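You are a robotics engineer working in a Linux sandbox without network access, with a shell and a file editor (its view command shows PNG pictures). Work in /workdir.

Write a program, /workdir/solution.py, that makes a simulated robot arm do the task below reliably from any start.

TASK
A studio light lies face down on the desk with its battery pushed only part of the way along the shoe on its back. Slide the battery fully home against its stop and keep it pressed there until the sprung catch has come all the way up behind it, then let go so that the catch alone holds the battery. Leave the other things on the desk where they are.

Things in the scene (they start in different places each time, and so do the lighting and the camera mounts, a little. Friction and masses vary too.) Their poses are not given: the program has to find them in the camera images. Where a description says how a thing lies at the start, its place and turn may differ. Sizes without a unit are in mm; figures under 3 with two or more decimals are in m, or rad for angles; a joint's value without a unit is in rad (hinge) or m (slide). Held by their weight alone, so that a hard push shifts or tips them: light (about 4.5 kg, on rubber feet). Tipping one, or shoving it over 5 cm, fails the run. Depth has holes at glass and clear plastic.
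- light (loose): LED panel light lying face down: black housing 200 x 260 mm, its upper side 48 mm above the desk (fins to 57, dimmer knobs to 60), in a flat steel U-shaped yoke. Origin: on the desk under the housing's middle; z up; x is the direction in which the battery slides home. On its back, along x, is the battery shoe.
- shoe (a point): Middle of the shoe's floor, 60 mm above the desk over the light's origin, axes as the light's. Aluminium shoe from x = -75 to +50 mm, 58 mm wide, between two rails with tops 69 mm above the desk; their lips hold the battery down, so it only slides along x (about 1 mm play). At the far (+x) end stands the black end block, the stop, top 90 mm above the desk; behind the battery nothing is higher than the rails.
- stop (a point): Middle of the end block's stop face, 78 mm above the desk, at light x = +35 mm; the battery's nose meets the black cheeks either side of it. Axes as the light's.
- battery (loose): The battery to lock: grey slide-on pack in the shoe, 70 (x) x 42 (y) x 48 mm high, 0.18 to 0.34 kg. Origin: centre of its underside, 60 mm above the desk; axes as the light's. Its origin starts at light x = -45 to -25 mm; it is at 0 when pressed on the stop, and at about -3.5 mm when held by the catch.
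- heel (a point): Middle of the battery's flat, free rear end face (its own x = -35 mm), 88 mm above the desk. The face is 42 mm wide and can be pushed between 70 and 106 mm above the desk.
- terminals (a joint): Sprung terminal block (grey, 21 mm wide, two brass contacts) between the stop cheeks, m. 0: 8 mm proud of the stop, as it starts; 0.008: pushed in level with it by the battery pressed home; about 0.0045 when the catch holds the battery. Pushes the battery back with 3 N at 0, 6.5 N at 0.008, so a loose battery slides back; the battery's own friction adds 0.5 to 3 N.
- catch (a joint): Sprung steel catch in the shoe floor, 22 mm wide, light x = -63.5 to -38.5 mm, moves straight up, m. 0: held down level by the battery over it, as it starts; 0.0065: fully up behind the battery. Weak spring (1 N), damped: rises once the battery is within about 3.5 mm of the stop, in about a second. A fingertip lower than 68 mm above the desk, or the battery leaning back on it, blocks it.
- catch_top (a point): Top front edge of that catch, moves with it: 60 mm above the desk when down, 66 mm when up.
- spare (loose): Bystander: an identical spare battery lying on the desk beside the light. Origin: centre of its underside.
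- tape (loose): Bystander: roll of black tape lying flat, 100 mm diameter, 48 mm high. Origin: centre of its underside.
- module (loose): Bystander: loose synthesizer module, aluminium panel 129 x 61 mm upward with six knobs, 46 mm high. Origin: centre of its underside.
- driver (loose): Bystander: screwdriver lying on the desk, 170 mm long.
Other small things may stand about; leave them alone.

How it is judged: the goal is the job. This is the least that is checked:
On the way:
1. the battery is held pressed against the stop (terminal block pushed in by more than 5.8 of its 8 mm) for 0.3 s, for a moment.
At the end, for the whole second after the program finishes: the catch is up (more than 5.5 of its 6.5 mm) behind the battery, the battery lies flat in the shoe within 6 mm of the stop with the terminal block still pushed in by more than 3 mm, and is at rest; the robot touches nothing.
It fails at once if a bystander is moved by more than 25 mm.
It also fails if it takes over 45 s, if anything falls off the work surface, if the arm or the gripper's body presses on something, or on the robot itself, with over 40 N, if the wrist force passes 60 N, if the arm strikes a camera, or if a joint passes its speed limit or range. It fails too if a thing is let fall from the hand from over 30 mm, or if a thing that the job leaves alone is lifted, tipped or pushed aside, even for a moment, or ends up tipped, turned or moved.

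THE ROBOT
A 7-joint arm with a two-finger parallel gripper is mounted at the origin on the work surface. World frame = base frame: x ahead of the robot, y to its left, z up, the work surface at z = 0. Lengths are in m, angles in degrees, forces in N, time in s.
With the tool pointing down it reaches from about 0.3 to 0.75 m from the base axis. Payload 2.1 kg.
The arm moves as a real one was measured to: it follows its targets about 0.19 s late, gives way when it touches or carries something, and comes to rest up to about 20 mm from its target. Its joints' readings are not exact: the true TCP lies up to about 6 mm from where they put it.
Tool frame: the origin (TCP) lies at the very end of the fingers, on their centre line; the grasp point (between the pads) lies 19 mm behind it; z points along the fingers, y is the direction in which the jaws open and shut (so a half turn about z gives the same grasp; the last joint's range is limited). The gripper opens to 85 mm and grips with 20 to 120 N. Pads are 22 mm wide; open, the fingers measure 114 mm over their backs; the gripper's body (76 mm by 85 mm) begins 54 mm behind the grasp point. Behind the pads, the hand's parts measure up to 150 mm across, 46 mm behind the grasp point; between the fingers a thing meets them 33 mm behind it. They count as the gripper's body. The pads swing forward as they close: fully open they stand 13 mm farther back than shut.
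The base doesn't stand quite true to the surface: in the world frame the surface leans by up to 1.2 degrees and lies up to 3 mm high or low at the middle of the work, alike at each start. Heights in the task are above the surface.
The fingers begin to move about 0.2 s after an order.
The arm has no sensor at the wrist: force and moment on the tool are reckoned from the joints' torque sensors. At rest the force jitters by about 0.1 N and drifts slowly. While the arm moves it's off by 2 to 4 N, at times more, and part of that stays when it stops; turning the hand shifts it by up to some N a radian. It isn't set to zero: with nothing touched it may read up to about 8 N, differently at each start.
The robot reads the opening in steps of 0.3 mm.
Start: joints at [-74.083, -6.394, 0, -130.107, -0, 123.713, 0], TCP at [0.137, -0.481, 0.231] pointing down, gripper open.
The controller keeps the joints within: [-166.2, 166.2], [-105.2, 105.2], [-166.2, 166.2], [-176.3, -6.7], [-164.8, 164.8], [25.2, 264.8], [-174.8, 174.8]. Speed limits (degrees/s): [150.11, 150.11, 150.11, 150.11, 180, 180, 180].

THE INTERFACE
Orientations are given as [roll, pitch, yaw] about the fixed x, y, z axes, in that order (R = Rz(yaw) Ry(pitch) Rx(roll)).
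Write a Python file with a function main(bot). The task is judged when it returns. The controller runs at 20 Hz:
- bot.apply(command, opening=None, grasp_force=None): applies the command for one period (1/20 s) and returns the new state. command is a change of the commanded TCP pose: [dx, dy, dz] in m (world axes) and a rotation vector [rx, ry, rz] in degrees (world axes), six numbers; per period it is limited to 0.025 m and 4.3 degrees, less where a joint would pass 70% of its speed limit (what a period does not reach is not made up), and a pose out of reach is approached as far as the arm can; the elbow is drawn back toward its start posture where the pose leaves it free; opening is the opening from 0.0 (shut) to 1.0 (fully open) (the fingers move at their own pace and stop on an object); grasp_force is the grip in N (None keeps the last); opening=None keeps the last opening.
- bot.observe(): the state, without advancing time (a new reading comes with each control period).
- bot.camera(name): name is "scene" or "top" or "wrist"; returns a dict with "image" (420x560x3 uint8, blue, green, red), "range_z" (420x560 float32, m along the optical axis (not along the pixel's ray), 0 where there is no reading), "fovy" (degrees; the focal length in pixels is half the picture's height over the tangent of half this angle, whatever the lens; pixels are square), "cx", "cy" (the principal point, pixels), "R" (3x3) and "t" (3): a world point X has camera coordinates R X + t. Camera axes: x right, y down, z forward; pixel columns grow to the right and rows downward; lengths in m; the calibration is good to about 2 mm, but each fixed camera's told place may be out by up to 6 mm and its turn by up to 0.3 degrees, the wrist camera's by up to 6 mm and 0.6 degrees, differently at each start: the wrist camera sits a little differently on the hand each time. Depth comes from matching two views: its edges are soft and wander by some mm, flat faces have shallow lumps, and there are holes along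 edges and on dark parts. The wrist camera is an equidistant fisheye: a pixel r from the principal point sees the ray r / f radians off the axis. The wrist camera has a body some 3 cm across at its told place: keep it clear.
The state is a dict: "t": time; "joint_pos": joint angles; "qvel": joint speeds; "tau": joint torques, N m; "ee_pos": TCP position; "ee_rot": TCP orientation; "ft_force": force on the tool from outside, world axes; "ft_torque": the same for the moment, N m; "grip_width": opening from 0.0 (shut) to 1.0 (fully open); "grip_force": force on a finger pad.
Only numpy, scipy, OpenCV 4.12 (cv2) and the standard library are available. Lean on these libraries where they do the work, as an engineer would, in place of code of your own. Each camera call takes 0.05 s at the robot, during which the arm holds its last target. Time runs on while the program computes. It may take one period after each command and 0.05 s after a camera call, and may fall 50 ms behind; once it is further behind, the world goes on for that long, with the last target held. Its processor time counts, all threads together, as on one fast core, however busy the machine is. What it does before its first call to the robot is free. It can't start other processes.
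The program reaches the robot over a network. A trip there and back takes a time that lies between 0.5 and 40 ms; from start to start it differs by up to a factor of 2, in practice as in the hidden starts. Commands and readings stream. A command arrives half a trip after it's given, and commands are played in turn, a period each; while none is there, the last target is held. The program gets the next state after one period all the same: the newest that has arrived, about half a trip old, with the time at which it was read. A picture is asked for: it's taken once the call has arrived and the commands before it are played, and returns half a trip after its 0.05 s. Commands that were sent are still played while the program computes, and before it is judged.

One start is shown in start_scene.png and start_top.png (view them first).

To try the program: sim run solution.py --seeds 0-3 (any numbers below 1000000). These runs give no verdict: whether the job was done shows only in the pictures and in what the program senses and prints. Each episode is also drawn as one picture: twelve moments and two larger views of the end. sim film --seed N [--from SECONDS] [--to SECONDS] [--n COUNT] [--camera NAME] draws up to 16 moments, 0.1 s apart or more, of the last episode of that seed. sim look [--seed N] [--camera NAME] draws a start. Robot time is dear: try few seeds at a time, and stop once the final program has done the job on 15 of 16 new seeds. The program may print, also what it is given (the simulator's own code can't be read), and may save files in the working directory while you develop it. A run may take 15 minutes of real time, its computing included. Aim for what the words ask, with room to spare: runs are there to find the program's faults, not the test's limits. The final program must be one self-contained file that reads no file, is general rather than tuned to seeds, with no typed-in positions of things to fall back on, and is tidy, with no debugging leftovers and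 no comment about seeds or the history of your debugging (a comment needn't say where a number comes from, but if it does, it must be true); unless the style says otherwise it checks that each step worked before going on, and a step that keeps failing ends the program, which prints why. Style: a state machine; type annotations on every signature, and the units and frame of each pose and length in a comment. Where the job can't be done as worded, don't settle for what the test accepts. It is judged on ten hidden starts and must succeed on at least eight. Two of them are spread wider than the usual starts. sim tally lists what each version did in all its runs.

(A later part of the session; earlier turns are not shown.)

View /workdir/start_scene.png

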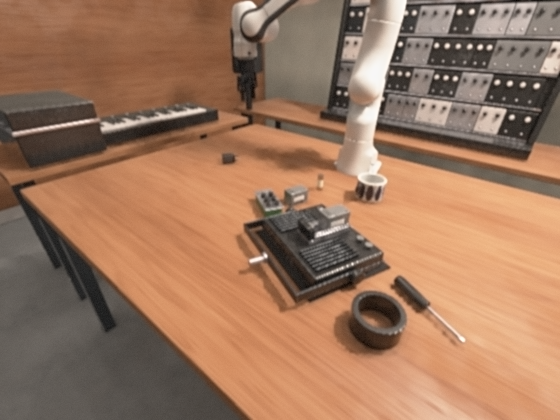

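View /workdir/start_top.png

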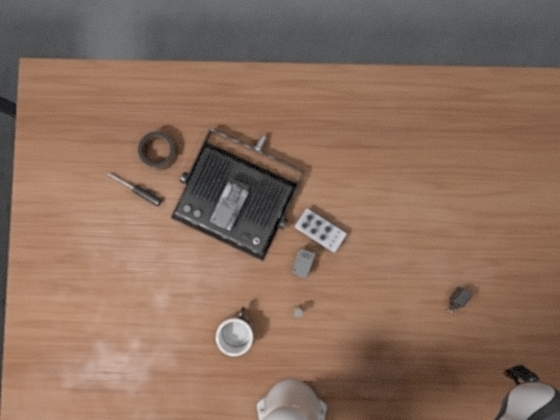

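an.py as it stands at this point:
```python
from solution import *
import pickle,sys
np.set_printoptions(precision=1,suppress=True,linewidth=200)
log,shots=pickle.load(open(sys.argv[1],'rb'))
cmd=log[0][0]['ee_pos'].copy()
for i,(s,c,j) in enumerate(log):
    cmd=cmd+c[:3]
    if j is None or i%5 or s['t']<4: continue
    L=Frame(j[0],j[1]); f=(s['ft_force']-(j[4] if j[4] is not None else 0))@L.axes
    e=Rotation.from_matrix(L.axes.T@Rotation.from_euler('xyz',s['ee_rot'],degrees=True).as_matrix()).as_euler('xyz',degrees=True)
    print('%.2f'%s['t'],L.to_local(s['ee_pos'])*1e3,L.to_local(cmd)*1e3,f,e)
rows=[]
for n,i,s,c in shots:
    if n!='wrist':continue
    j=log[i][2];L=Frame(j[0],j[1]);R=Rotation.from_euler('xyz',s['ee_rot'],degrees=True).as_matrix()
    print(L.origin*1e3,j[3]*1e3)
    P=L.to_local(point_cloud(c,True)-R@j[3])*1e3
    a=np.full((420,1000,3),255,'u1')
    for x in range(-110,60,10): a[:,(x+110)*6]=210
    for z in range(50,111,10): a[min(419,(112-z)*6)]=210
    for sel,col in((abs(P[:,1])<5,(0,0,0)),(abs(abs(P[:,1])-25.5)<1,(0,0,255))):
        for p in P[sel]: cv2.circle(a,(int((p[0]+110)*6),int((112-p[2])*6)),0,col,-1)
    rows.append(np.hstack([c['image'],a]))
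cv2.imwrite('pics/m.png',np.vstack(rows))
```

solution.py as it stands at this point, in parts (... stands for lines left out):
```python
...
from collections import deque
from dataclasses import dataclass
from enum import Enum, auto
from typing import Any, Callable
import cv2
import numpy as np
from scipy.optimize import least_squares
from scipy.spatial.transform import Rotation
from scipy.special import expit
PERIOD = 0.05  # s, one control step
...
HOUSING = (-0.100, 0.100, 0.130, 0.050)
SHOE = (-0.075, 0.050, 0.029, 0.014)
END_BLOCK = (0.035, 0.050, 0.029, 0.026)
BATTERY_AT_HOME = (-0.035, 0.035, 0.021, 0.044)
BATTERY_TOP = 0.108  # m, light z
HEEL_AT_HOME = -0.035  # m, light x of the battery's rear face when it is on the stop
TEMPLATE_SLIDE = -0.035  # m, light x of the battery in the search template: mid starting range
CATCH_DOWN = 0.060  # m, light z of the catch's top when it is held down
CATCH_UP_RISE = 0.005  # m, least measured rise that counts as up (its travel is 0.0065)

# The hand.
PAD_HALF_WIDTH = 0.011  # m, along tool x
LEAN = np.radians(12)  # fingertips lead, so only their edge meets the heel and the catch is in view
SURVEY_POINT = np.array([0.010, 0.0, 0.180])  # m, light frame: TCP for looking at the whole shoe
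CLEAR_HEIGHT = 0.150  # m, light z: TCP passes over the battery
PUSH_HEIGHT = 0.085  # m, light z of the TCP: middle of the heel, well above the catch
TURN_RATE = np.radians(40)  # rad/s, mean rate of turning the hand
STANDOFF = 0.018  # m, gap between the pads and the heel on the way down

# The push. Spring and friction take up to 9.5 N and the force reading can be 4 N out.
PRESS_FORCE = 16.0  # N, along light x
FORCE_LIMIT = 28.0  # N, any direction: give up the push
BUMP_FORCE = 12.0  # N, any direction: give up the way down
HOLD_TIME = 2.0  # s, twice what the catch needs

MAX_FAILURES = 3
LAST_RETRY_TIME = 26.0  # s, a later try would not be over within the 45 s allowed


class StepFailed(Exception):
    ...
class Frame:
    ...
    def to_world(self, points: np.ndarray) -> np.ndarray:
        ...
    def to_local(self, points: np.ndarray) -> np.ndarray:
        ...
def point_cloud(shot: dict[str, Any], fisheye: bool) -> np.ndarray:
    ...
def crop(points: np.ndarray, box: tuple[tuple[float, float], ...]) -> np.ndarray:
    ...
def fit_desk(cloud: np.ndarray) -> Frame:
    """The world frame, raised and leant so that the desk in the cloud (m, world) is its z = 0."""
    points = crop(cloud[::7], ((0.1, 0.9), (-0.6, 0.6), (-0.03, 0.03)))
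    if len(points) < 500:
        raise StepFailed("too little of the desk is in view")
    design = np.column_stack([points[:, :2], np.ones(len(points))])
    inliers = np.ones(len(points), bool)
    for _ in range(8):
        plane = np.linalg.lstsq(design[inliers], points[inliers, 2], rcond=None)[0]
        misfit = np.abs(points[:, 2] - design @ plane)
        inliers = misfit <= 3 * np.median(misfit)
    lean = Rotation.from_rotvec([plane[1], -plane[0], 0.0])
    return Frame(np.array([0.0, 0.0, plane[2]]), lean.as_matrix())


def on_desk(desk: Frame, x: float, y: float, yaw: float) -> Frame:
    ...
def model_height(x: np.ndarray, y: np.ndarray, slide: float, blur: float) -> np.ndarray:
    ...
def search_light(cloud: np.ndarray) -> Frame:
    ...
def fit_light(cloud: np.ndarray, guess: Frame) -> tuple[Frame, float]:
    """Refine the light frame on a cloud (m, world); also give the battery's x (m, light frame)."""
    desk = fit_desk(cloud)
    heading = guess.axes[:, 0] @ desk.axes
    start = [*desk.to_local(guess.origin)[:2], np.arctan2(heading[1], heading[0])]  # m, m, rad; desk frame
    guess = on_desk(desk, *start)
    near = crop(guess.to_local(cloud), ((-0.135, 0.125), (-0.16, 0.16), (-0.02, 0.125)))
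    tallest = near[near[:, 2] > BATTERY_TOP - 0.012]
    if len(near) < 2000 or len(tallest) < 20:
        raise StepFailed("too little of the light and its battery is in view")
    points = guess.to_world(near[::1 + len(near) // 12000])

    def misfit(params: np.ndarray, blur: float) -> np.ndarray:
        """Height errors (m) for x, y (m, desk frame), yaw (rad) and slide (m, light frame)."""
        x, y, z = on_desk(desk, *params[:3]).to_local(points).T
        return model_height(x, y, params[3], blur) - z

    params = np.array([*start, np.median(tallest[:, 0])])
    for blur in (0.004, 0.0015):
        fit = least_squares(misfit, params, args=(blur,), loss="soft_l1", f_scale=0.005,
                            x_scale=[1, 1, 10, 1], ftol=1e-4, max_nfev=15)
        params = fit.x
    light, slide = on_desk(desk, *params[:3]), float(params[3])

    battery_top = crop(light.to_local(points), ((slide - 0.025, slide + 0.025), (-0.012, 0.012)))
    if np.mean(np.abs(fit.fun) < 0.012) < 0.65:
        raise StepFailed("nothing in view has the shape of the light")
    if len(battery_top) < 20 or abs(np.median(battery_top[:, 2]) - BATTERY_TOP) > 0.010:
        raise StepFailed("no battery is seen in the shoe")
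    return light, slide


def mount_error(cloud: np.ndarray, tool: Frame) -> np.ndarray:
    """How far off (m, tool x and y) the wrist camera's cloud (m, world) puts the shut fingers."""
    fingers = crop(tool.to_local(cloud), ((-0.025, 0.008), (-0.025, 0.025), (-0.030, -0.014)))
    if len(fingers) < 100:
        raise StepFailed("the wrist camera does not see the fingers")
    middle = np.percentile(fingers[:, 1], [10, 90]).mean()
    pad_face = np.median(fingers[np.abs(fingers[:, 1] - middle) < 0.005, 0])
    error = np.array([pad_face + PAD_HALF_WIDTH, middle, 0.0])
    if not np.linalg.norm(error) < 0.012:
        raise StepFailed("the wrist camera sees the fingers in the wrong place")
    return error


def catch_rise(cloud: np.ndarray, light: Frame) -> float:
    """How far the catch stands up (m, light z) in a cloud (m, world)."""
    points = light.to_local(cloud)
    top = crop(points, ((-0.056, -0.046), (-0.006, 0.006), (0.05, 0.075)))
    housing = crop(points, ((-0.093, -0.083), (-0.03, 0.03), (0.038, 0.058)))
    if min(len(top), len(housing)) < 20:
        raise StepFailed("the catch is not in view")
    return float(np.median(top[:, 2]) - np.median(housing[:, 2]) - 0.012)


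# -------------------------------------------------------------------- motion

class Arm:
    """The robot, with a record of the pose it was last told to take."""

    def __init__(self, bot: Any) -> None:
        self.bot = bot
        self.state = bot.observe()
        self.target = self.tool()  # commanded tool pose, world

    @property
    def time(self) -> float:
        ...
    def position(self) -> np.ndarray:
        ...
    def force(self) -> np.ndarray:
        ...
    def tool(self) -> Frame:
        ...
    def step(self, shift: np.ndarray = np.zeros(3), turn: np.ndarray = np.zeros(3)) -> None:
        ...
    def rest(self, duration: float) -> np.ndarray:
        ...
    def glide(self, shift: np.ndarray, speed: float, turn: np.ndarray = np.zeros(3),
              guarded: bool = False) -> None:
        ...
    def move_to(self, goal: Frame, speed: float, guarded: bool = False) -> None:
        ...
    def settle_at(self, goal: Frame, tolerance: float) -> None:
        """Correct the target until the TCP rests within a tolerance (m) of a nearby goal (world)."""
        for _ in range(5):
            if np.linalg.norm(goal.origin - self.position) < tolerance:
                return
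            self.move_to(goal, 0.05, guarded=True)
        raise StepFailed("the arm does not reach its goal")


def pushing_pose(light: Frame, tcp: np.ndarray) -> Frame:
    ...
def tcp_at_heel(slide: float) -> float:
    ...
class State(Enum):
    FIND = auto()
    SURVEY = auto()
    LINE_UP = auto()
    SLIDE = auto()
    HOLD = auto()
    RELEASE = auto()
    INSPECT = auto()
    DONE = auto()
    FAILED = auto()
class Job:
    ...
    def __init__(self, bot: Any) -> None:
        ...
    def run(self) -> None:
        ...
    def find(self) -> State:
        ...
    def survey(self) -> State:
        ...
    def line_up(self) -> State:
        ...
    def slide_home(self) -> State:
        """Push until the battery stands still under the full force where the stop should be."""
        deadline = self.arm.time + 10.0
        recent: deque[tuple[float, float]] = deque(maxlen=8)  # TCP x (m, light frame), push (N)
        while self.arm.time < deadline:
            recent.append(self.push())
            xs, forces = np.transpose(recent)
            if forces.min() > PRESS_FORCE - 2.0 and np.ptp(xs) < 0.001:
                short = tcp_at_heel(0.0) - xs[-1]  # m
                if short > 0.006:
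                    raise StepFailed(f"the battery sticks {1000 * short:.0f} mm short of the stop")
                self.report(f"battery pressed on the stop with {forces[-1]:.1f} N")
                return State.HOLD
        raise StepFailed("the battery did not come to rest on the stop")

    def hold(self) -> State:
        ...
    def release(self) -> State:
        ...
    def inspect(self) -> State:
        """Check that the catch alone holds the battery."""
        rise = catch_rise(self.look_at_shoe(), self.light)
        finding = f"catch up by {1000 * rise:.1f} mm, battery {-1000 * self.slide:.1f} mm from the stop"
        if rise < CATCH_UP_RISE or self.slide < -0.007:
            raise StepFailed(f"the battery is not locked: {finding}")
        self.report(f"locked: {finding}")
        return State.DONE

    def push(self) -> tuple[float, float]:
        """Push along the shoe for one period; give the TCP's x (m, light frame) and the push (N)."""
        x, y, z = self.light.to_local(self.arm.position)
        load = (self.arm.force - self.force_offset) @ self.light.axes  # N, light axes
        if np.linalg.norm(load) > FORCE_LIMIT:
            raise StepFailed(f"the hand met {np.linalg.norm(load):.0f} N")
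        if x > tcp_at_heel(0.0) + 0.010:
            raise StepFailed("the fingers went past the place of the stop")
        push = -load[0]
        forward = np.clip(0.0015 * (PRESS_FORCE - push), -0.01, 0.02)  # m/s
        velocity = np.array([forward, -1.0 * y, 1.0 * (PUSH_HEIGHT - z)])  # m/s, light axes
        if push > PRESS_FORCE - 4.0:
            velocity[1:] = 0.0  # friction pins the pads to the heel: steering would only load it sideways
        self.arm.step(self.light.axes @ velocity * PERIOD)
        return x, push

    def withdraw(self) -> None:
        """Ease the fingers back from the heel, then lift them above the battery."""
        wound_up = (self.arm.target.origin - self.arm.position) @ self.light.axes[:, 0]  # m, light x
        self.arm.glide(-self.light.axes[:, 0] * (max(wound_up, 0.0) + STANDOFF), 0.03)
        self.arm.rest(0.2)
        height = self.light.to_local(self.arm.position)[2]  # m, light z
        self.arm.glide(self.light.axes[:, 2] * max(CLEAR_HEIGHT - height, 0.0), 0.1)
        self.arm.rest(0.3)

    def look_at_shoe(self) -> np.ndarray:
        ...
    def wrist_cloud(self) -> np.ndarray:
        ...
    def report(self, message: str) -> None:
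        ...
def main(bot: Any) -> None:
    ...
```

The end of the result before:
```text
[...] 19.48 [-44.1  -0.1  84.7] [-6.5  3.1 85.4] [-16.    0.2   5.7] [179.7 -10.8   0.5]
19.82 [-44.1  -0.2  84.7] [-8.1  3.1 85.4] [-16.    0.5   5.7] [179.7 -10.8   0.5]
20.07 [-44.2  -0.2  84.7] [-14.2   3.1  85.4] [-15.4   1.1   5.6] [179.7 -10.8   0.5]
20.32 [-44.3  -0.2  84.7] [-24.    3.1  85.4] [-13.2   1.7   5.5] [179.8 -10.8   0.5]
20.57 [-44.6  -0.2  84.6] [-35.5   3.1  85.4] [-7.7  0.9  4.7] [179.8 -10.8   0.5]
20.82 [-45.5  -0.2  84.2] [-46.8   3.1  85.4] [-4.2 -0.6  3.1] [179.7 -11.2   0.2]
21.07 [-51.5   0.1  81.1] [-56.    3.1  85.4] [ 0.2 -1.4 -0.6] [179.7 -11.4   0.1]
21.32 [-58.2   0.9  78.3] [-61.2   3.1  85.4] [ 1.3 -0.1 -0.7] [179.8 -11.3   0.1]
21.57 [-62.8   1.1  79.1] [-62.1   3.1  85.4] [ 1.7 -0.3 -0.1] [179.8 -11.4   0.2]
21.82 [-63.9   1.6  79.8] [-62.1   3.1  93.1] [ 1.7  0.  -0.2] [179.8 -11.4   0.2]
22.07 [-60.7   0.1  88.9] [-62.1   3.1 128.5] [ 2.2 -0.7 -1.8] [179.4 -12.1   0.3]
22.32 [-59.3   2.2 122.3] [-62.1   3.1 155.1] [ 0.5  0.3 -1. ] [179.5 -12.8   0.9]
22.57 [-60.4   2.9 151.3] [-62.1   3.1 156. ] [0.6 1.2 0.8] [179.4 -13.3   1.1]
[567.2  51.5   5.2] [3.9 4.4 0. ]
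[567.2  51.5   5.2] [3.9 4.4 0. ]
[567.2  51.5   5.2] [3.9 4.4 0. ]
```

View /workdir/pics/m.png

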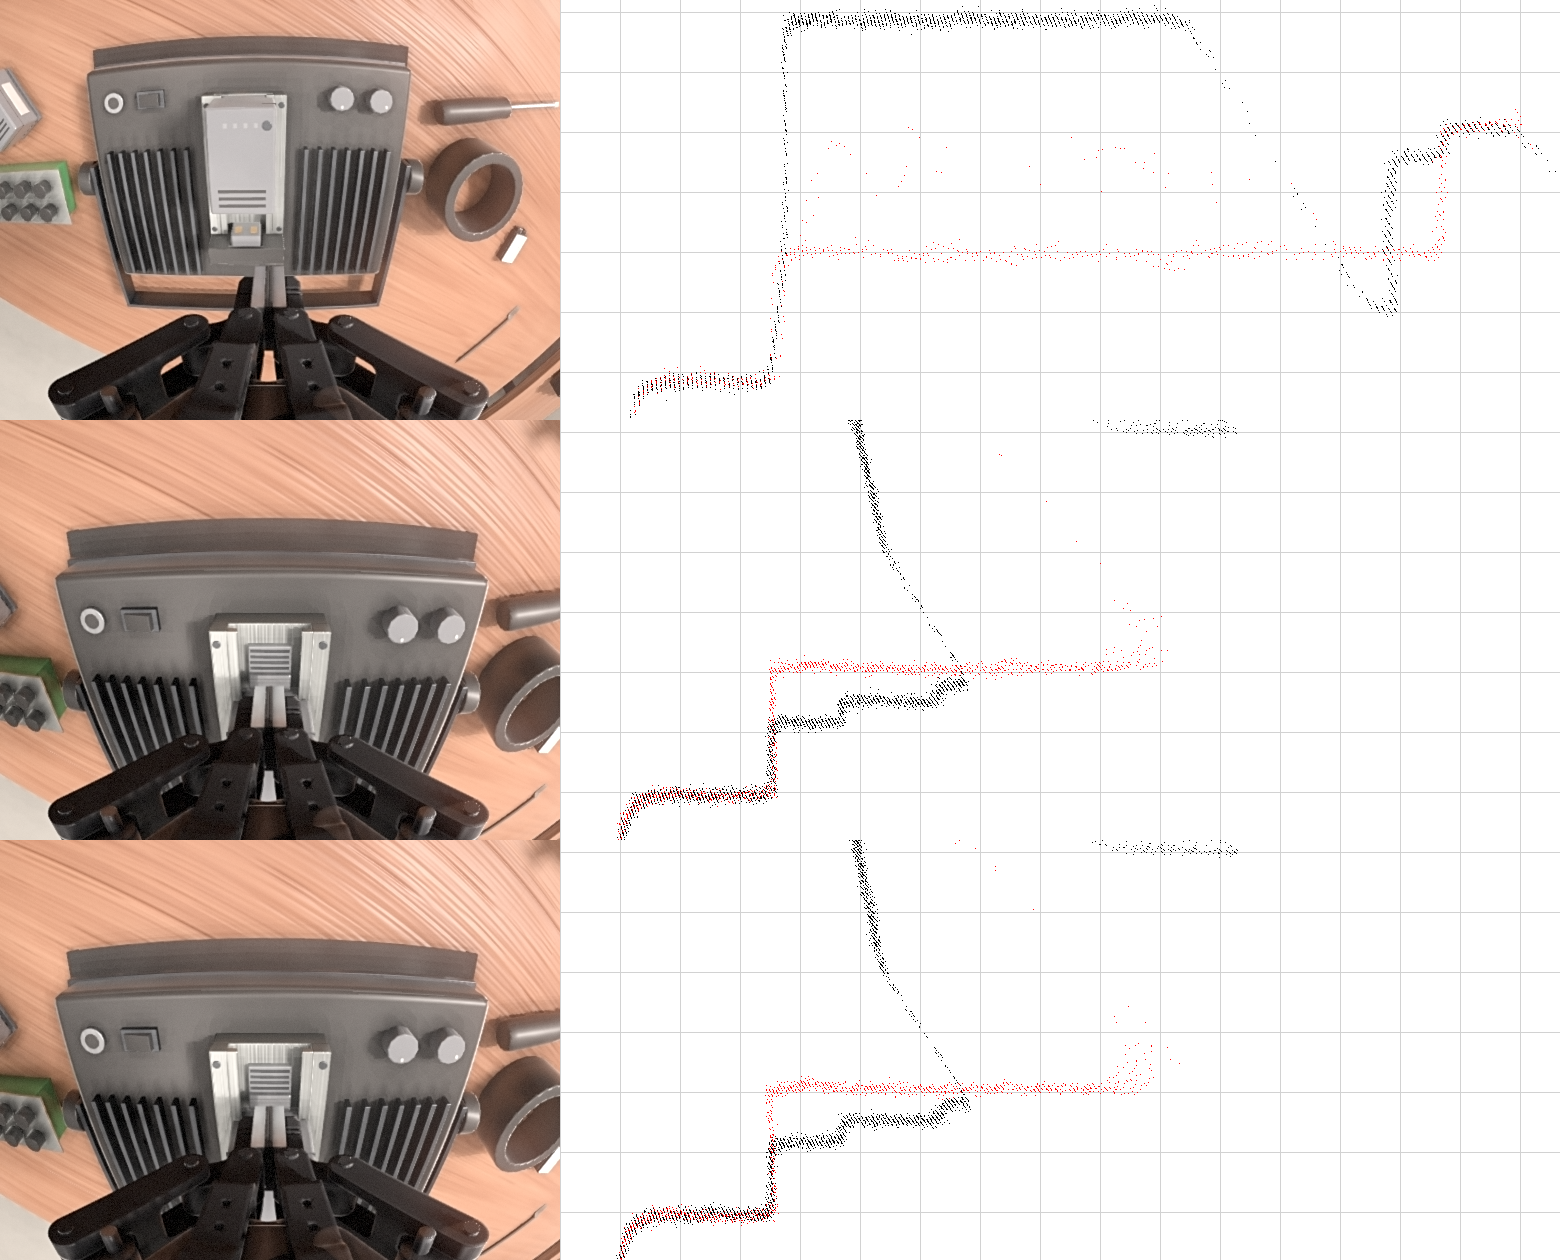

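```bash
cd /workdir; cat > an2.py <<'E'
from solution import *
import pickle,sys
np.set_printoptions(precision=1,suppress=True,linewidth=200)
for f in sys.argv[1:]:
  log,shots=pickle.load(open(f,'rb')); print(f)
  for n,i,s,c in shots:
    j=log[i][2];L=Frame(j[0],j[1]);R=Rotation.from_euler('xyz',s['ee_rot'],degrees=True).as_matrix()
    out=f"  {n:5s} {L.origin*1e3} yaw {np.degrees(np.arctan2(L.axes[1,0],L.axes[0,0])):.1f} slide {j[2]*1e3:.1f} mount {j[3][:2]*1e3}"
    if n=='wrist':
      P=L.to_local(point_cloud(c,True)-R@j[3])*1e3
      m=lambda *b: np.median(crop(P,b)[:,2])
      h=(m((-65,-45),(38,54),(38,58))+m((-65,-45),(-54,-38),(38,58)))/2
      out+=' housing %.1f floor %.1f tread %.1f tooth %.1f'%(h,m((-73,-66),(-8,8))-h+48,m((-60,-50),(-7,7),(50,115))-h+48,m((-45,-41),(-7,7),(50,115))-h+48)
    print(out)
  T=np.array([[s['t'],*Frame(j[0],j[1]).to_local(s['ee_pos'])*1e3,*((s['ft_force']-j[4])@j[1])] for s,c,j in log if j and j[4] is not None])
  k=T[:,4].argmin(); print('  press',T[k],'min z %.1f max|y| %.1f'%(T[:,3].min(),abs(T[T[:,3]<100,2]).max()))
E
python3 an2.py data/run_61490.pkl
python3 - <<'E'
s=open('solution.py').read()
def rep(a,b):
    global s
    assert s.count(a)==1,a
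    s=s.replace(a,b)
rep("""CATCH_DOWN = 0.060  # m, light z of the catch's top when it is held down
CATCH_UP_RISE = 0.005  # m, least measured rise that counts as up (its travel is 0.0065)
""","""HOUSING_TOP = 0.048  # m, light z
TREAD_DOWN = 0.0572  # m, light z of the lowered catch's ribbed tread, a step below its front tooth
CATCH_UP_RISE = 0.0055  # m, least measured rise that counts as up (its travel is 0.0065)
""")
a=s.index("def catch_rise");b=s.index("# -------------------------------------------------------------------- motion")
s=s[:a]+'''def catch_rise(cloud: np.ndarray, light: Frame) -> float:
    """How far the catch stands up (m, light z) in a cloud (m, world).

    The tooth is crowded by the fingers and the heel, so this compares the broad tread behind it
    with the housing on both sides. A catch sunk in the shoe's floor may read up to 0.003.
    """
    points = light.to_local(cloud)
    patches = [crop(points, ((-0.060, -0.050), (-0.007, 0.007), (0.050, 0.075))),
               crop(points, ((-0.065, -0.045), (0.038, 0.054), (0.038, 0.058))),
               crop(points, ((-0.065, -0.045), (-0.054, -0.038), (0.038, 0.058)))]
    if min(map(len, patches)) < 20:
        raise StepFailed("the catch is not in view")
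    tread, left, right = (np.median(patch[:, 2]) for patch in patches)
    return float(tread - (left + right) / 2 + HOUSING_TOP - TREAD_DOWN)


'''+s[b:]
rep("near[near[:, 2] > BATTERY_TOP - 0.012]","crop(near, ((-0.11, 0.06), (-0.05, 0.05), (BATTERY_TOP - 0.012, np.inf)))")
rep("np.clip(0.0015 * (PRESS_FORCE - push), -0.01, 0.02)","np.clip(FORCE_GAIN * (PRESS_FORCE - push), -PUSH_SPEED, PUSH_SPEED)")
rep("-1.0 * y, 1.0 * (PUSH_HEIGHT - z)","-STEER_GAIN * y, STEER_GAIN * (PUSH_HEIGHT - z)")
rep("HOLD_TIME = 2.0","""PUSH_SPEED = 0.025  # m/s, along light x
FORCE_GAIN = 0.0025  # m/s per N of missing push
STEER_GAIN = 1.0  # m/s per m off the line of the push
HOLD_TIME = 2.0""")
rep("""        self.arm.glide(-self.light.axes[:, 0] * (max(wound_up, 0.0) + STANDOFF), 0.03)
""","""        back = np.array([-max(wound_up, 0.0) - STANDOFF, 0.0, RELEASE_LIFT])  # m, light axes
        self.arm.glide(self.light.axes @ back, 0.035)
""")
rep("\n\n# The push.","\nRELEASE_LIFT = 0.007  # m, light z: makes up for the hand's dip as the push is taken off\n\n# The push.")
open('solution.py','w').write(s)
E
cat solution.py devtail.py > dev.py; rm data/run*; sim run dev.py --seeds 2-5; python3 an2.py data/run*
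```

```text
data/run_61490.pkl
  top   [555.7  63.1   0.5] yaw 31.1 slide -36.8 mount [0. 0.]
  wrist [567.2  51.5   5.2] yaw 29.4 slide -37.3 mount [3.9 4.4] housing 48.5 floor 106.4 tread 108.0 tooth 108.3
  wrist [567.2  51.5   5.2] yaw 29.4 slide -37.3 mount [3.9 4.4] housing 49.5 floor 159.6 tread 92.0 tooth 66.8
  wrist [567.2  51.5   5.2] yaw 29.4 slide -37.3 mount [3.9 4.4] housing 49.5 floor 160.0 tread 92.5 tooth 66.9
  press [ 16.9 -44.1  -0.1  84.8 -16.2   0.3   5.5] min z 78.3 max|y| 2.7
seed 2: ran (20.52 s, 0.12 s of it while the program computed)
  peaks (forces smoothed over 0.04 s; joint_speed as a share of its limit): {'wrist_N': 18.22, 'joint_speed': 0.25}
  printed:
    [ 4.0 s] battery is 32.1 mm from the stop
    [13.2 s] battery pressed on the stop with 15.0 N
    [15.2 s] catch is up by 6.5 mm
    [19.0 s] locked: catch up by 6.1 mm, battery 3.0 mm from the stop
    data/run_27339.pkl
seed 3: ran (20.74 s, 0.14 s of it while the program computed)
  peaks (forces smoothed over 0.04 s; joint_speed as a share of its limit): {'wrist_N': 17.87, 'joint_speed': 0.29}
  printed:
    [ 4.0 s] battery is 42.9 mm from the stop
    [13.4 s] battery pressed on the stop with 15.3 N
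    [15.4 s] catch is up by 6.4 mm
    [19.3 s] locked: catch up by 6.6 mm, battery 2.7 mm from the stop
    data/run_49515.pkl
seed 4: ran (21.07 s, 0.12 s of it while the program computed)
  peaks (forces smoothed over 0.04 s; joint_speed as a share of its limit): {'wrist_N': 17.16, 'joint_speed': 0.22}
  printed:
    [ 4.7 s] battery is 31.9 mm from the stop
    [13.8 s] battery pressed on the stop with 15.1 N
    [15.8 s] catch is up by 6.7 mm
    [19.6 s] locked: catch up by 6.5 mm, battery 2.9 mm from the stop
    data/run_49453.pkl
seed 5: ran (21.89 s, 0.19 s of it while the program computed)
  peaks (forces smoothed over 0.04 s; joint_speed as a share of its limit): {'wrist_N': 17.24, 'joint_speed': 0.24}
  printed:
    [ 4.7 s] battery is 43.2 mm from the stop
    [14.6 s] battery pressed on the stop with 15.2 N
    [16.6 s] catch is up by 6.5 mm
    [20.4 s] locked: catch up by 6.2 mm, battery 2.3 mm from the stop
    data/run_47080.pkl
seed 2 drawn, picture: /workdir/pics/film_7_2.png
seed 3 drawn, picture: /workdir/pics/film_7_3.png
seed 4 drawn, picture: /workdir/pics/film_7_4.png
seed 5 drawn, picture: /workdir/pics/film_7_5.png
4 run
data/run_27339.pkl
  top   [530.1  -2.    6.1] yaw -28.0 slide -34.7 mount [0. 0.]
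  wrist [531.1  -0.9   6.1] yaw -29.7 slide -32.1 mount [ 5.8 -0.1] housing 47.9 floor 74.3 tread 108.2 tooth 108.2
  wrist [531.1  -0.9   6.1] yaw -29.7 slide -32.1 mount [ 5.8 -0.1] housing 48.2 floor 138.7 tread 89.4 tooth 66.7
  wrist [530.9  -0.9   6. ] yaw -29.6 slide -3.0 mount [ 5.9 -0.1] housing 48.1 floor 59.7 tread 63.3 tooth 66.3
  press [ 15.1 -45.1   1.   84.8 -16.2  -0.4   8.9] min z 84.6 max|y| 2.5
data/run_47080.pkl
  top   [508.1 169.7  -2.2] yaw -15.2 slide -44.7 mount [0. 0.]
  wrist [515.8 171.2   1.8] yaw -16.2 slide -43.2 mount [-2.9 -0.7] housing 48.3 floor 107.8 tread 108.0 tooth 108.4
  wrist [515.8 171.2   1.8] yaw -16.2 slide -43.2 mount [-2.9 -0.7] housing 48.6 floor 144.3 tread 84.6 tooth 67.0
  wrist [516.  171.1   1.6] yaw -16.3 slide -2.3 mount [-3.  -0.9] housing 48.4 floor 59.7 tread 63.4 tooth 66.4
  press [ 15.5 -45.7   1.5  84.7 -16.3  -2.    4.3] min z 84.5 max|y| 4.3
data/run_49453.pkl
  top   [581.6 112.6  -1.4] yaw -28.8 slide -31.6 mount [0. 0.]
  wrist [593.  113.4   0.2] yaw -29.8 slide -31.9 mount [0.3 1. ] housing 48.3 floor 75.7 tread 107.9 tooth 108.1
  wrist [593.  113.4   0.2] yaw -29.8 slide -31.9 mount [0.3 1. ] housing 48.8 floor 153.1 tread 83.0 tooth 67.8
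  wrist [593.3 112.7   0.3] yaw -29.9 slide -2.9 mount [0.5 0.7] housing 48.3 floor 59.6 tread 63.7 tooth 65.9
  press [ 15.8 -45.7   1.4  85.4 -15.9   1.1   6.9] min z 83.6 max|y| 8.7
data/run_49515.pkl
  top   [509.9  -3.3  14.4] yaw 5.7 slide -43.4 mount [0. 0.]
  wrist [516.7  -0.7   8. ] yaw 4.2 slide -42.9 mount [0.9 0.2] housing 48.3 floor 108.1 tread 108.2 tooth 108.3
  wrist [516.7  -0.7   8. ] yaw 4.2 slide -42.9 mount [0.9 0.2] housing 49.2 floor 156.1 tread 91.8 tooth 66.7
  wrist [516.    0.3   7.8] yaw 4.2 slide -2.7 mount [1.  1.1] housing 48.4 floor 59.5 tread 63.8 tooth 66.4
  press [ 14.8 -44.8  -0.4  84.7 -16.4   0.6   8.7] min z 84.2 max|y| 2.4
```

```bash
cd /workdir; python3 an.py data/run_49453.pkl | tail -58
cat solution.py devtail.py > dev.py; cat >> dev.py <<'E'
_s=Job.slide_home;_p=Job.push;_w=Job.withdraw
def weak(self):
    if getattr(self,'tried',0): return _s(self)
    while _p(self)[0]<tcp_at_heel(-0.013): pass
    return State.HOLD
def push(self):
    if getattr(self,'tried',0): return _p(self)
    self.arm.step()
def wd(self): self.tried=1;_w(self)
Job.slide_home=weak;Job.push=push;Job.withdraw=wd
E
sim run dev.py --seeds 6
```

View /workdir/pics/m.png

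```text
5.85 [-93.9   5.9 147.5] [-93.5   6.8 153.4] [ 0.  -0.8 -0.6] [178.6 -10.9   0.6]
6.10 [-91.3   2.6 148.5] [-95.2   4.1 154.6] [ 0.4 -0.6 -1.7] [178.6 -11.1   0.2]
6.35 [-91.5   1.7 148.2] [-96.1   2.6 155.3] [ 1.5 -3.5  0.5] [179.7 -11.7  -0. ]
6.60 [-93.5  -1.3 149.5] [-96.1   2.6 155. ] [ 0.5 -2.1  1.3] [179.9 -12.   -0.1]
6.85 [-93.9  -1.5 149.7] [-96.4   2.8 147.2] [ 2.  -2.   0.9] [-180.   -12.1   -0.2]
7.10 [-96.1  -3.1 145.3] [-97.    3.  130.9] [ 1.4 -2.2  1.4] [-179.7  -12.1   -0.4]
7.35 [-97.9  -4.9 131.9] [-97.7   3.3 111.8] [0.3 0.6 0.1] [-179.7  -12.3   -0.4]
7.60 [-98.8  -5.2 112.1] [-98.2   3.6  96.8] [-0.3 -1.2 -2.2] [-179.7  -12.3   -0.4]
7.85 [-99.3  -5.   96.7] [-98.4   3.7  91.1] [ 1.7  0.6 -1.6] [-179.7  -12.2   -0.4]
8.10 [-99.8  -4.8  90.8] [-98.4   3.7  91.1] [ 0.4  1.1 -1.4] [-179.7  -12.2   -0.4]
8.35 [-99.6  -4.6  90.8] [-95.8   6.8  87.3] [ 0.3  1.8 -1.2] [-179.7  -12.3   -0.4]
8.60 [-99.6  -4.4  88.6] [-94.4   8.4  85.3] [ 1.   0.4 -1.4] [-179.8  -12.2   -0.3]
8.85 [-98.8  -3.5  85.5] [-94.1   8.8  85.3] [ 1.5 -2.4 -1.2] [-179.9  -12.1   -0.2]
9.10 [-97.5  -2.3  85.7] [-91.2  12.   84.6] [ 1.5 -2.3  0.1] [-179.9  -12.3   -0.2]
9.35 [-94.8   0.4  85.4] [-91.2  12.   84.6] [ 0.  -2.3  0.5] [-179.8  -12.4   -0.2]
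9.60 [-94.4   0.6  84.8] [-91.2  12.   84.6] [ 0.4 -2.4  1.1] [-179.9  -12.5   -0.2]
9.85 [-94.2   0.5  84.8] [-89.9  12.   84.6] [ 0.5 -0.  -0.3] [180.  -12.6  -0.1]
10.10 [-92.4   0.3  85.2] [-83.7  11.9  84.7] [-0.5  1.3 -1.1] [180.  -12.7  -0.2]
10.35 [-86.2  -0.2  85.6] [-77.4  11.9  84.5] [-1.5  0.2 -0.5] [-180.   -12.8   -0.5]
10.60 [-79.9  -0.2  85.4] [-71.2  12.   84.4] [-2.1  1.2 -0.1] [-179.9  -12.8   -0.6]
10.85 [-75.1   0.6  85.3] [-64.9  11.9  84.3] [-2.8  0.4 -0.8] [-179.8  -12.7   -0.5]
11.10 [-69.2   0.7  85.3] [-58.7  11.8  84.3] [-2.2  1.7 -0.7] [-179.8  -12.7   -0.5]
11.35 [-63.1   0.9  85.2] [-52.4  11.6  84.2] [-2.8  1.1  0.2] [-179.7  -12.7   -0.5]
11.60 [-57.    1.1  85.1] [-46.2  11.3  84.2] [-2.1  1.2 -1.3] [-179.7  -12.7   -0.5]
11.85 [-54.    1.6  85.1] [-39.9  11.   84.1] [-3.8  1.3  1.1] [-179.5  -12.6   -0.5]
12.10 [-52.5   1.6  85.2] [-33.7  10.6  84.1] [-4.3  1.1  0.8] [-179.4  -12.4   -0.5]
12.35 [-49.2   1.6  85.2] [-27.5  10.2  84.1] [-7.1  1.3  3. ] [-179.3  -12.3   -0.4]
12.60 [-46.4   1.6  85.2] [-22.4   9.8  84. ] [-9.5  1.5  2.5] [-179.4  -12.2   -0.4]
12.85 [-46.    1.5  85.2] [-19.3   9.4  84. ] [-11.8   0.6   4.4] [-179.4  -11.9   -0.3]
13.10 [-45.9   1.5  85.3] [-17.2   9.4  83.9] [-13.4   0.5   4.9] [-179.5  -11.7   -0.3]
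13.35 [-45.9   1.4  85.3] [-15.8   9.4  83.9] [-14.2   0.9   6. ] [-179.5  -11.5   -0.3]
13.60 [-45.9   1.5  85.3] [-14.8   9.4  83.9] [-14.8   0.9   6.2] [-179.6  -11.4   -0.3]
13.85 [-45.9   1.5  85.3] [-14.1   9.4  83.9] [-15.    1.1   6.1] [-179.6  -11.3   -0.3]
14.10 [-45.8   1.4  85.3] [-13.5   9.4  83.9] [-15.1   0.9   6.4] [-179.6  -11.3   -0.3]
14.35 [-45.8   1.5  85.4] [-13.    9.4  83.9] [-15.3   1.2   6.3] [-179.6  -11.3   -0.3]
14.60 [-45.8   1.5  85.4] [-12.7   9.4  83.9] [-15.5   1.2   6.4] [-179.6  -11.2   -0.3]
14.85 [-45.7   1.4  85.4] [-12.4   9.4  83.9] [-15.6   1.    6.6] [-179.7  -11.2   -0.3]
15.10 [-45.7   1.4  85.4] [-12.1   9.4  83.9] [-15.4   0.9   6.5] [-179.7  -11.2   -0.3]
15.35 [-45.7   1.4  85.4] [-11.7   9.4  83.9] [-15.4   0.8   6.5] [-179.7  -11.1   -0.3]
15.60 [-45.7   1.4  85.4] [-11.5   9.4  83.9] [-15.7   0.8   6.9] [-179.7  -11.1   -0.3]
15.94 [-45.7   1.4  85.4] [-11.9   9.4  84. ] [-15.8   0.7   7.1] [-179.7  -11.1   -0.3]
16.19 [-45.8   1.5  85.4] [-18.1   9.4  84.8] [-15.1   0.3   6.3] [-179.7  -11.1   -0.2]
16.44 [-45.9   1.6  85.5] [-29.5   9.4  86.4] [-12.1  -0.8   4.6] [-179.8  -11.2   -0.2]
16.69 [-46.3   1.6  85.3] [-43.    9.4  88.2] [-6.5 -0.1  3.8] [-179.9  -11.2   -0.1]
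16.94 [-48.7   2.2  84.6] [-55.1   9.4  89.8] [-4.1 -1.6  1.7] [179.9 -11.3   0.1]
17.19 [-54.7   6.   83.7] [-62.5   9.4  90.8] [-1.  -0.5 -0.6] [179.9 -11.6   0.3]
17.44 [-60.7   6.6  84.1] [-63.7   9.4  90.9] [ 0.4  2.  -1.1] [179.9 -11.6   0.3]
17.69 [-62.   6.  85.] [-63.7   9.4  99.2] [ 0.9  3.1 -1.4] [179.9 -11.6   0.3]
17.94 [-59.8   8.5  93.5] [-63.7   9.4 135.3] [-0.7  1.2 -3.4] [-179.5  -12.1    0.1]
18.19 [-56.7   6.8 127. ] [-63.7   9.4 156.4] [ 1.1 -0.9 -1.5] [-179.3  -13.    -0.5]
18.44 [-56.9   5.6 153.3] [-63.7   9.4 156.4] [ 0.7  0.5 -0.6] [-179.1  -13.6   -0.7]
18.69 [-58.    5.2 154. ] [-22.7   5.9 172.1] [-1.3 -0.1 -2.1] [-179.2  -13.4   -0.6]
18.94 [-27.5  -2.3 171.9] [  3.4   3.7 182. ] [ 0.7 -0.2 -1.1] [-179.6  -12.1   -0.2]
19.19 [  4.3  -7.5 184.2] [  3.4   3.7 182. ] [-0.2  1.5 -1.8] [-179.8  -12.1   -0.2]
19.44 [  3.   -5.6 179.3] [  3.4   3.7 182. ] [-0.4  1.  -1. ] [179.9 -11.8   0.1]
[593.  113.4   0.2] [0.3 1.  0. ]
[593.  113.4   0.2] [0.3 1.  0. ]
[593.3 112.7   0.3] [0.5 0.7 0. ]
seed 6: ran (32.54 s, 0.1 s of it while the program computed)
  peaks (forces smoothed over 0.04 s; joint_speed as a share of its limit): {'wrist_N': 19.2, 'joint_speed': 0.32}
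  printed:
    [ 4.0 s] battery is 24.5 mm from the stop
    [14.6 s] HOLD failed: the catch rose by only 2.6 mm
    [17.8 s] battery is 7.3 mm from the stop
    [25.1 s] battery pressed on the stop with 15.1 N
    [27.1 s] catch is up by 6.5 mm
    [31.1 s] locked: catch up by 6.3 mm, battery 3.2 mm from the stop
    data/run_25916.pkl
seed 6 drawn, picture: /workdir/pics/film_8_6.png
1 run
```

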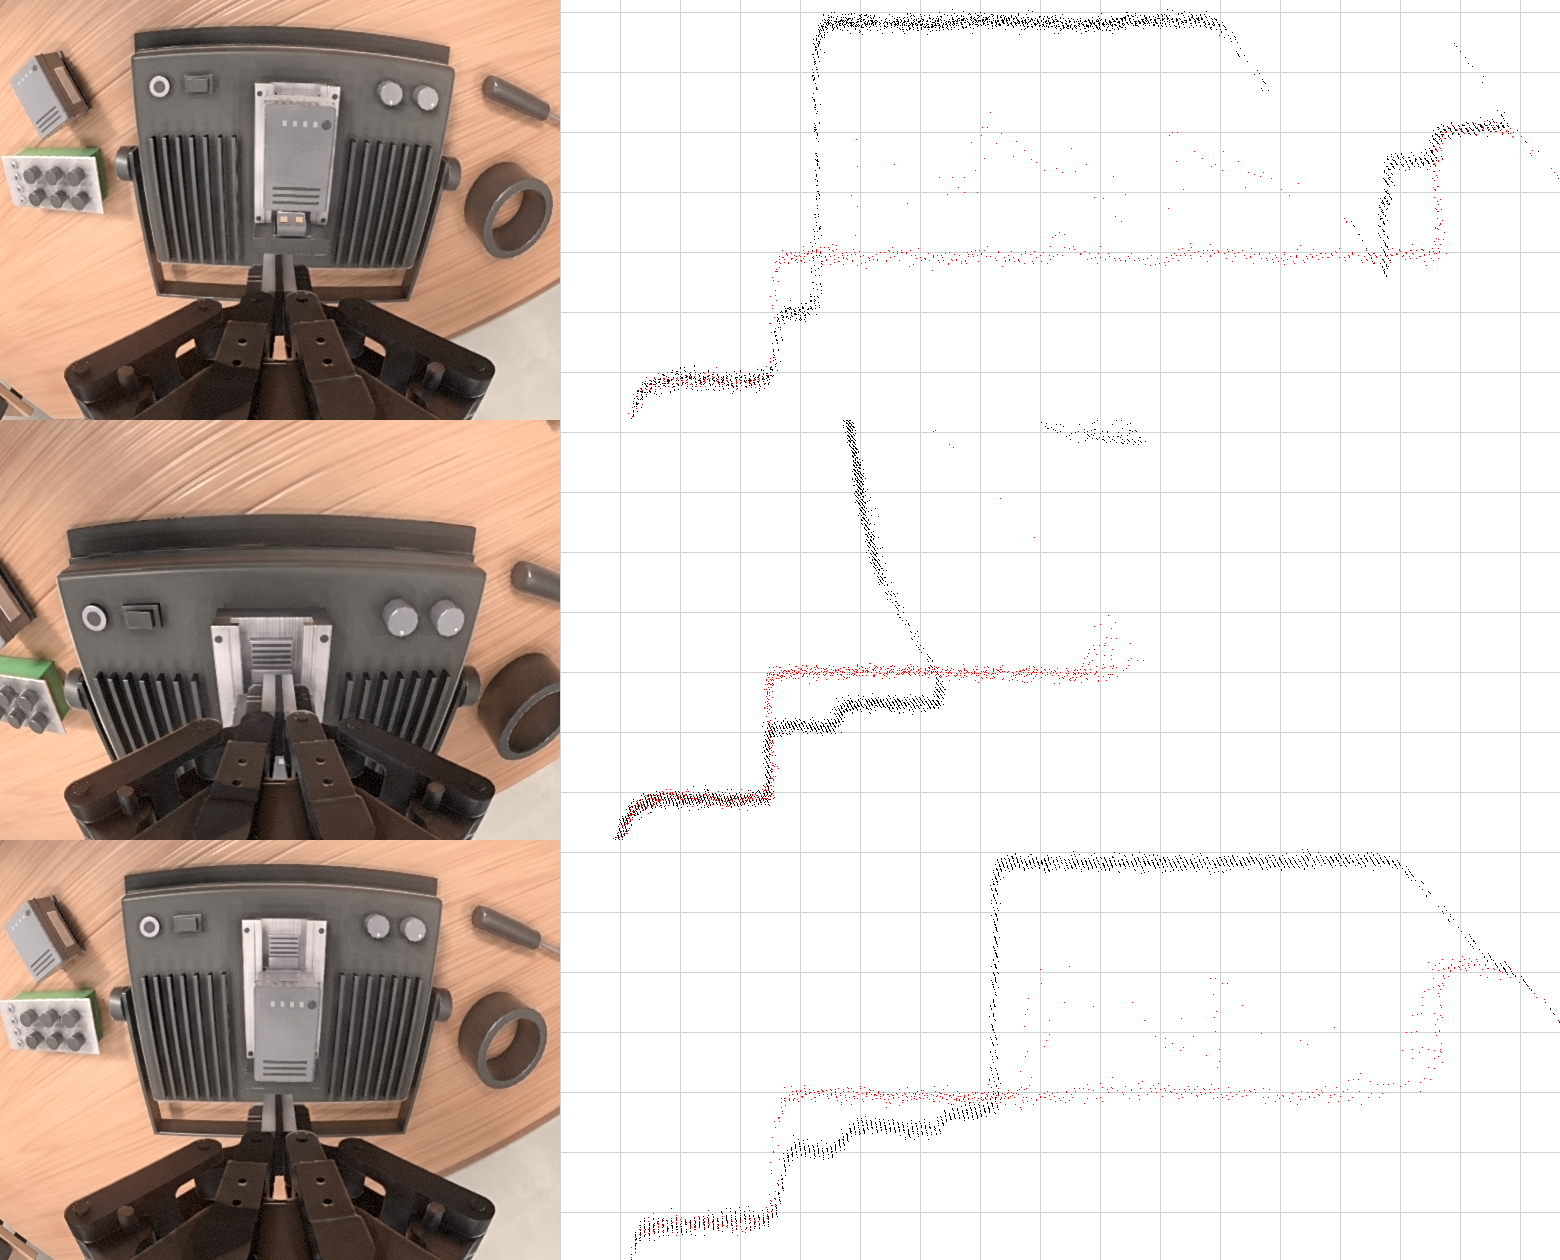

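```bash
cd /workdir; python3 - <<'E'
s=open('solution.py').read()
def rep(a,b):
    global s
    assert s.count(a)==1,a
    s=s.replace(a,b)
rep("""        for _ in range(5):
            if np.linalg.norm(goal.origin - self.position) < tolerance:
                return
            self.move_to(goal, 0.05, guarded=True)
        raise StepFailed("the arm does not reach its goal")
""","""        deadline = self.time + 4.0
        while np.linalg.norm(goal.origin - self.position) > tolerance:
            if self.time > deadline:
                raise StepFailed("the arm does not reach its goal")
            self.move_to(goal, 0.05, guarded=True)
""")
rep("self.slide < -0.007","self.slide < LOCKED_SLIDE")
rep("HOUSING_TOP = 0.048","LOCKED_SLIDE = -0.006  # m, least light x of a battery that the catch holds\nHOUSING_TOP = 0.048")
rep("""(-0.6, 0.6), (-0.03, 0.03)))
""","""(-0.6, 0.6), (-0.03, 0.03)))  # m, world
""")
rep("""    near = crop(guess""","""    # Boxes in m, light frame as guessed.
    near = crop(guess""")
rep("""    points = light.to_local(cloud)
""","""    points = light.to_local(cloud)  # m, light frame, as are the boxes
""")
rep("""    fingers = crop(""","""    # Points in m, tool frame. The camera sees the side of the pads that faces tool -x.
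    fingers = crop(""")
rep("x, y, z = self.light.to_local(self.arm.position)\n","x, y, z = self.light.to_local(self.arm.position)  # m, light frame\n")
rep("xs[-1]  # m\n","xs[-1]  # m, light x\n")
open('solution.py','w').write(s)
E
cat > t.py <<'E'
from solution import *
import pickle,glob
rng=np.random.default_rng(0)
for f in glob.glob('data/run*'):
    log,shots=pickle.load(open(f,'rb'))
    c=point_cloud(shots[0][3],False);L,s=fit_light(c,search_light(c))
    def marg(c,L,s):
        p=crop(L.to_local(c),((-0.135, 0.125), (-0.16, 0.16), (-0.02, 0.125)))
        return '%.2f %.1f'%(np.mean(abs(model_height(p[:,0],p[:,1],s,.0015)-p[:,2])<.012),1e3*np.median(crop(p,((s-.025,s+.025),(-.012,.012)))[:,2]))
    E=[];W=[]
    w=point_cloud(shots[1][3],True);Lw,sw=fit_light(w,L)
    for k in range(6):
        R=Rotation.from_euler('z',rng.uniform(-3.1,3.1)).as_matrix();o=np.array([rng.uniform(.38,.72),rng.uniform(-.3,.3),L.origin[2]])
        c2=(c-L.origin)@R.T+o;L2,s2=fit_light(c2,search_light(c2))
        E.append([np.linalg.norm(L2.origin-o)*1e3,np.degrees(Rotation.from_matrix(L2.axes.T@R@L.axes).magnitude())])
        G=Frame(Lw.origin+rng.uniform(-.02,.02,3),Rotation.from_euler('z',rng.uniform(-.08,.08)).as_matrix()@Lw.axes)
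        L3,s3=fit_light(w,G);W.append([np.linalg.norm(L3.origin-Lw.origin)*1e3,abs(s3-sw)*1e3])
    print(f,'top',marg(c,L,s),'wrist',marg(w,Lw,sw),np.max(E,0).round(1),np.max(W,0).round(1))
E
python3 t.py; sed -n 1,60p solution.py; awk 'length>110' solution.py
```

```text
data/run_25916.pkl top 0.87 107.2 wrist 0.93 108.2 [0.1 0. ] [0.3 0.1]
data/run_49515.pkl top 0.89 105.9 wrist 0.92 108.5 [0.2 0. ] [0.3 0.2]
data/run_49453.pkl top 0.88 105.5 wrist 0.92 108.3 [0.2 0.1] [0.1 0.1]
data/run_27339.pkl top 0.88 110.4 wrist 0.92 108.0 [0.3 0.1] [0.4 0.1]
data/run_47080.pkl top 0.89 110.3 wrist 0.91 108.4 [0.2 0.1] [0.3 0.2]
"""Slide the studio light's battery home with the shut fingertips and let the catch lock it.

Lengths are in m, angles in rad, forces in N and times in s unless a comment says otherwise.
Frames:
  world  the robot's base frame.
  light  origin on the desk under the housing's middle, x the way the battery slides home, z up.
  tool   origin (TCP) at the end of the fingers, z along them, y the way the jaws open.
"""
from collections import deque
from dataclasses import dataclass
from enum import Enum, auto
from typing import Any, Callable

import cv2
import numpy as np
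from scipy.optimize import least_squares
from scipy.spatial.transform import Rotation
from scipy.special import expit

PERIOD = 0.05  # s, one control step

# The light (m, light frame). A block is (x from, x to, half width, rise over what it stands on).
HOUSING = (-0.100, 0.100, 0.130, 0.050)
SHOE = (-0.075, 0.050, 0.029, 0.014)
END_BLOCK = (0.035, 0.050, 0.029, 0.026)
BATTERY_AT_HOME = (-0.035, 0.035, 0.021, 0.044)
BATTERY_TOP = 0.108  # m, light z
HEEL_AT_HOME = -0.035  # m, light x of the battery's rear face when it is on the stop
TEMPLATE_SLIDE = -0.035  # m, light x of the battery in the search template: mid starting range
LOCKED_SLIDE = -0.006  # m, least light x of a battery that the catch holds
HOUSING_TOP = 0.048  # m, light z
TREAD_DOWN = 0.0572  # m, light z of the lowered catch's ribbed tread, a step below its front tooth
CATCH_UP_RISE = 0.0055  # m, least measured rise that counts as up (its travel is 0.0065)

# The hand.
PAD_HALF_WIDTH = 0.011  # m, along tool x
LEAN = np.radians(12)  # fingertips lead, so only their edge meets the heel and the catch is in view
SURVEY_POINT = np.array([0.010, 0.0, 0.180])  # m, light frame: TCP for looking at the whole shoe
CLEAR_HEIGHT = 0.150  # m, light z: TCP passes over the battery
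PUSH_HEIGHT = 0.085  # m, light z of the TCP: middle of the heel, well above the catch
TURN_RATE = np.radians(40)  # rad/s, mean rate of turning the hand
STANDOFF = 0.018  # m, gap between the pads and the heel on the way down
RELEASE_LIFT = 0.007  # m, light z: makes up for the hand's dip as the push is taken off

# The push. Spring and friction take up to 9.5 N and the force reading can be 4 N out.
PRESS_FORCE = 16.0  # N, along light x
FORCE_LIMIT = 28.0  # N, any direction: give up the push
BUMP_FORCE = 12.0  # N, any direction: give up the way down
PUSH_SPEED = 0.025  # m/s, along light x
FORCE_GAIN = 0.0025  # m/s per N of missing push
STEER_GAIN = 1.0  # m/s per m off the line of the push
HOLD_TIME = 2.0  # s, twice what the catch needs

MAX_FAILURES = 3
LAST_RETRY_TIME = 26.0  # s, a later try would not be over within the 45 s allowed


class StepFailed(Exception):
    """A step did not do what it should; the message says why."""

        return Frame(self.position, Rotation.from_euler("xyz", self.state["ee_rot"], degrees=True).as_matrix())
        self.target = Frame(self.target.origin + shift, Rotation.from_rotvec(turn).as_matrix() @ self.target.axes)
```

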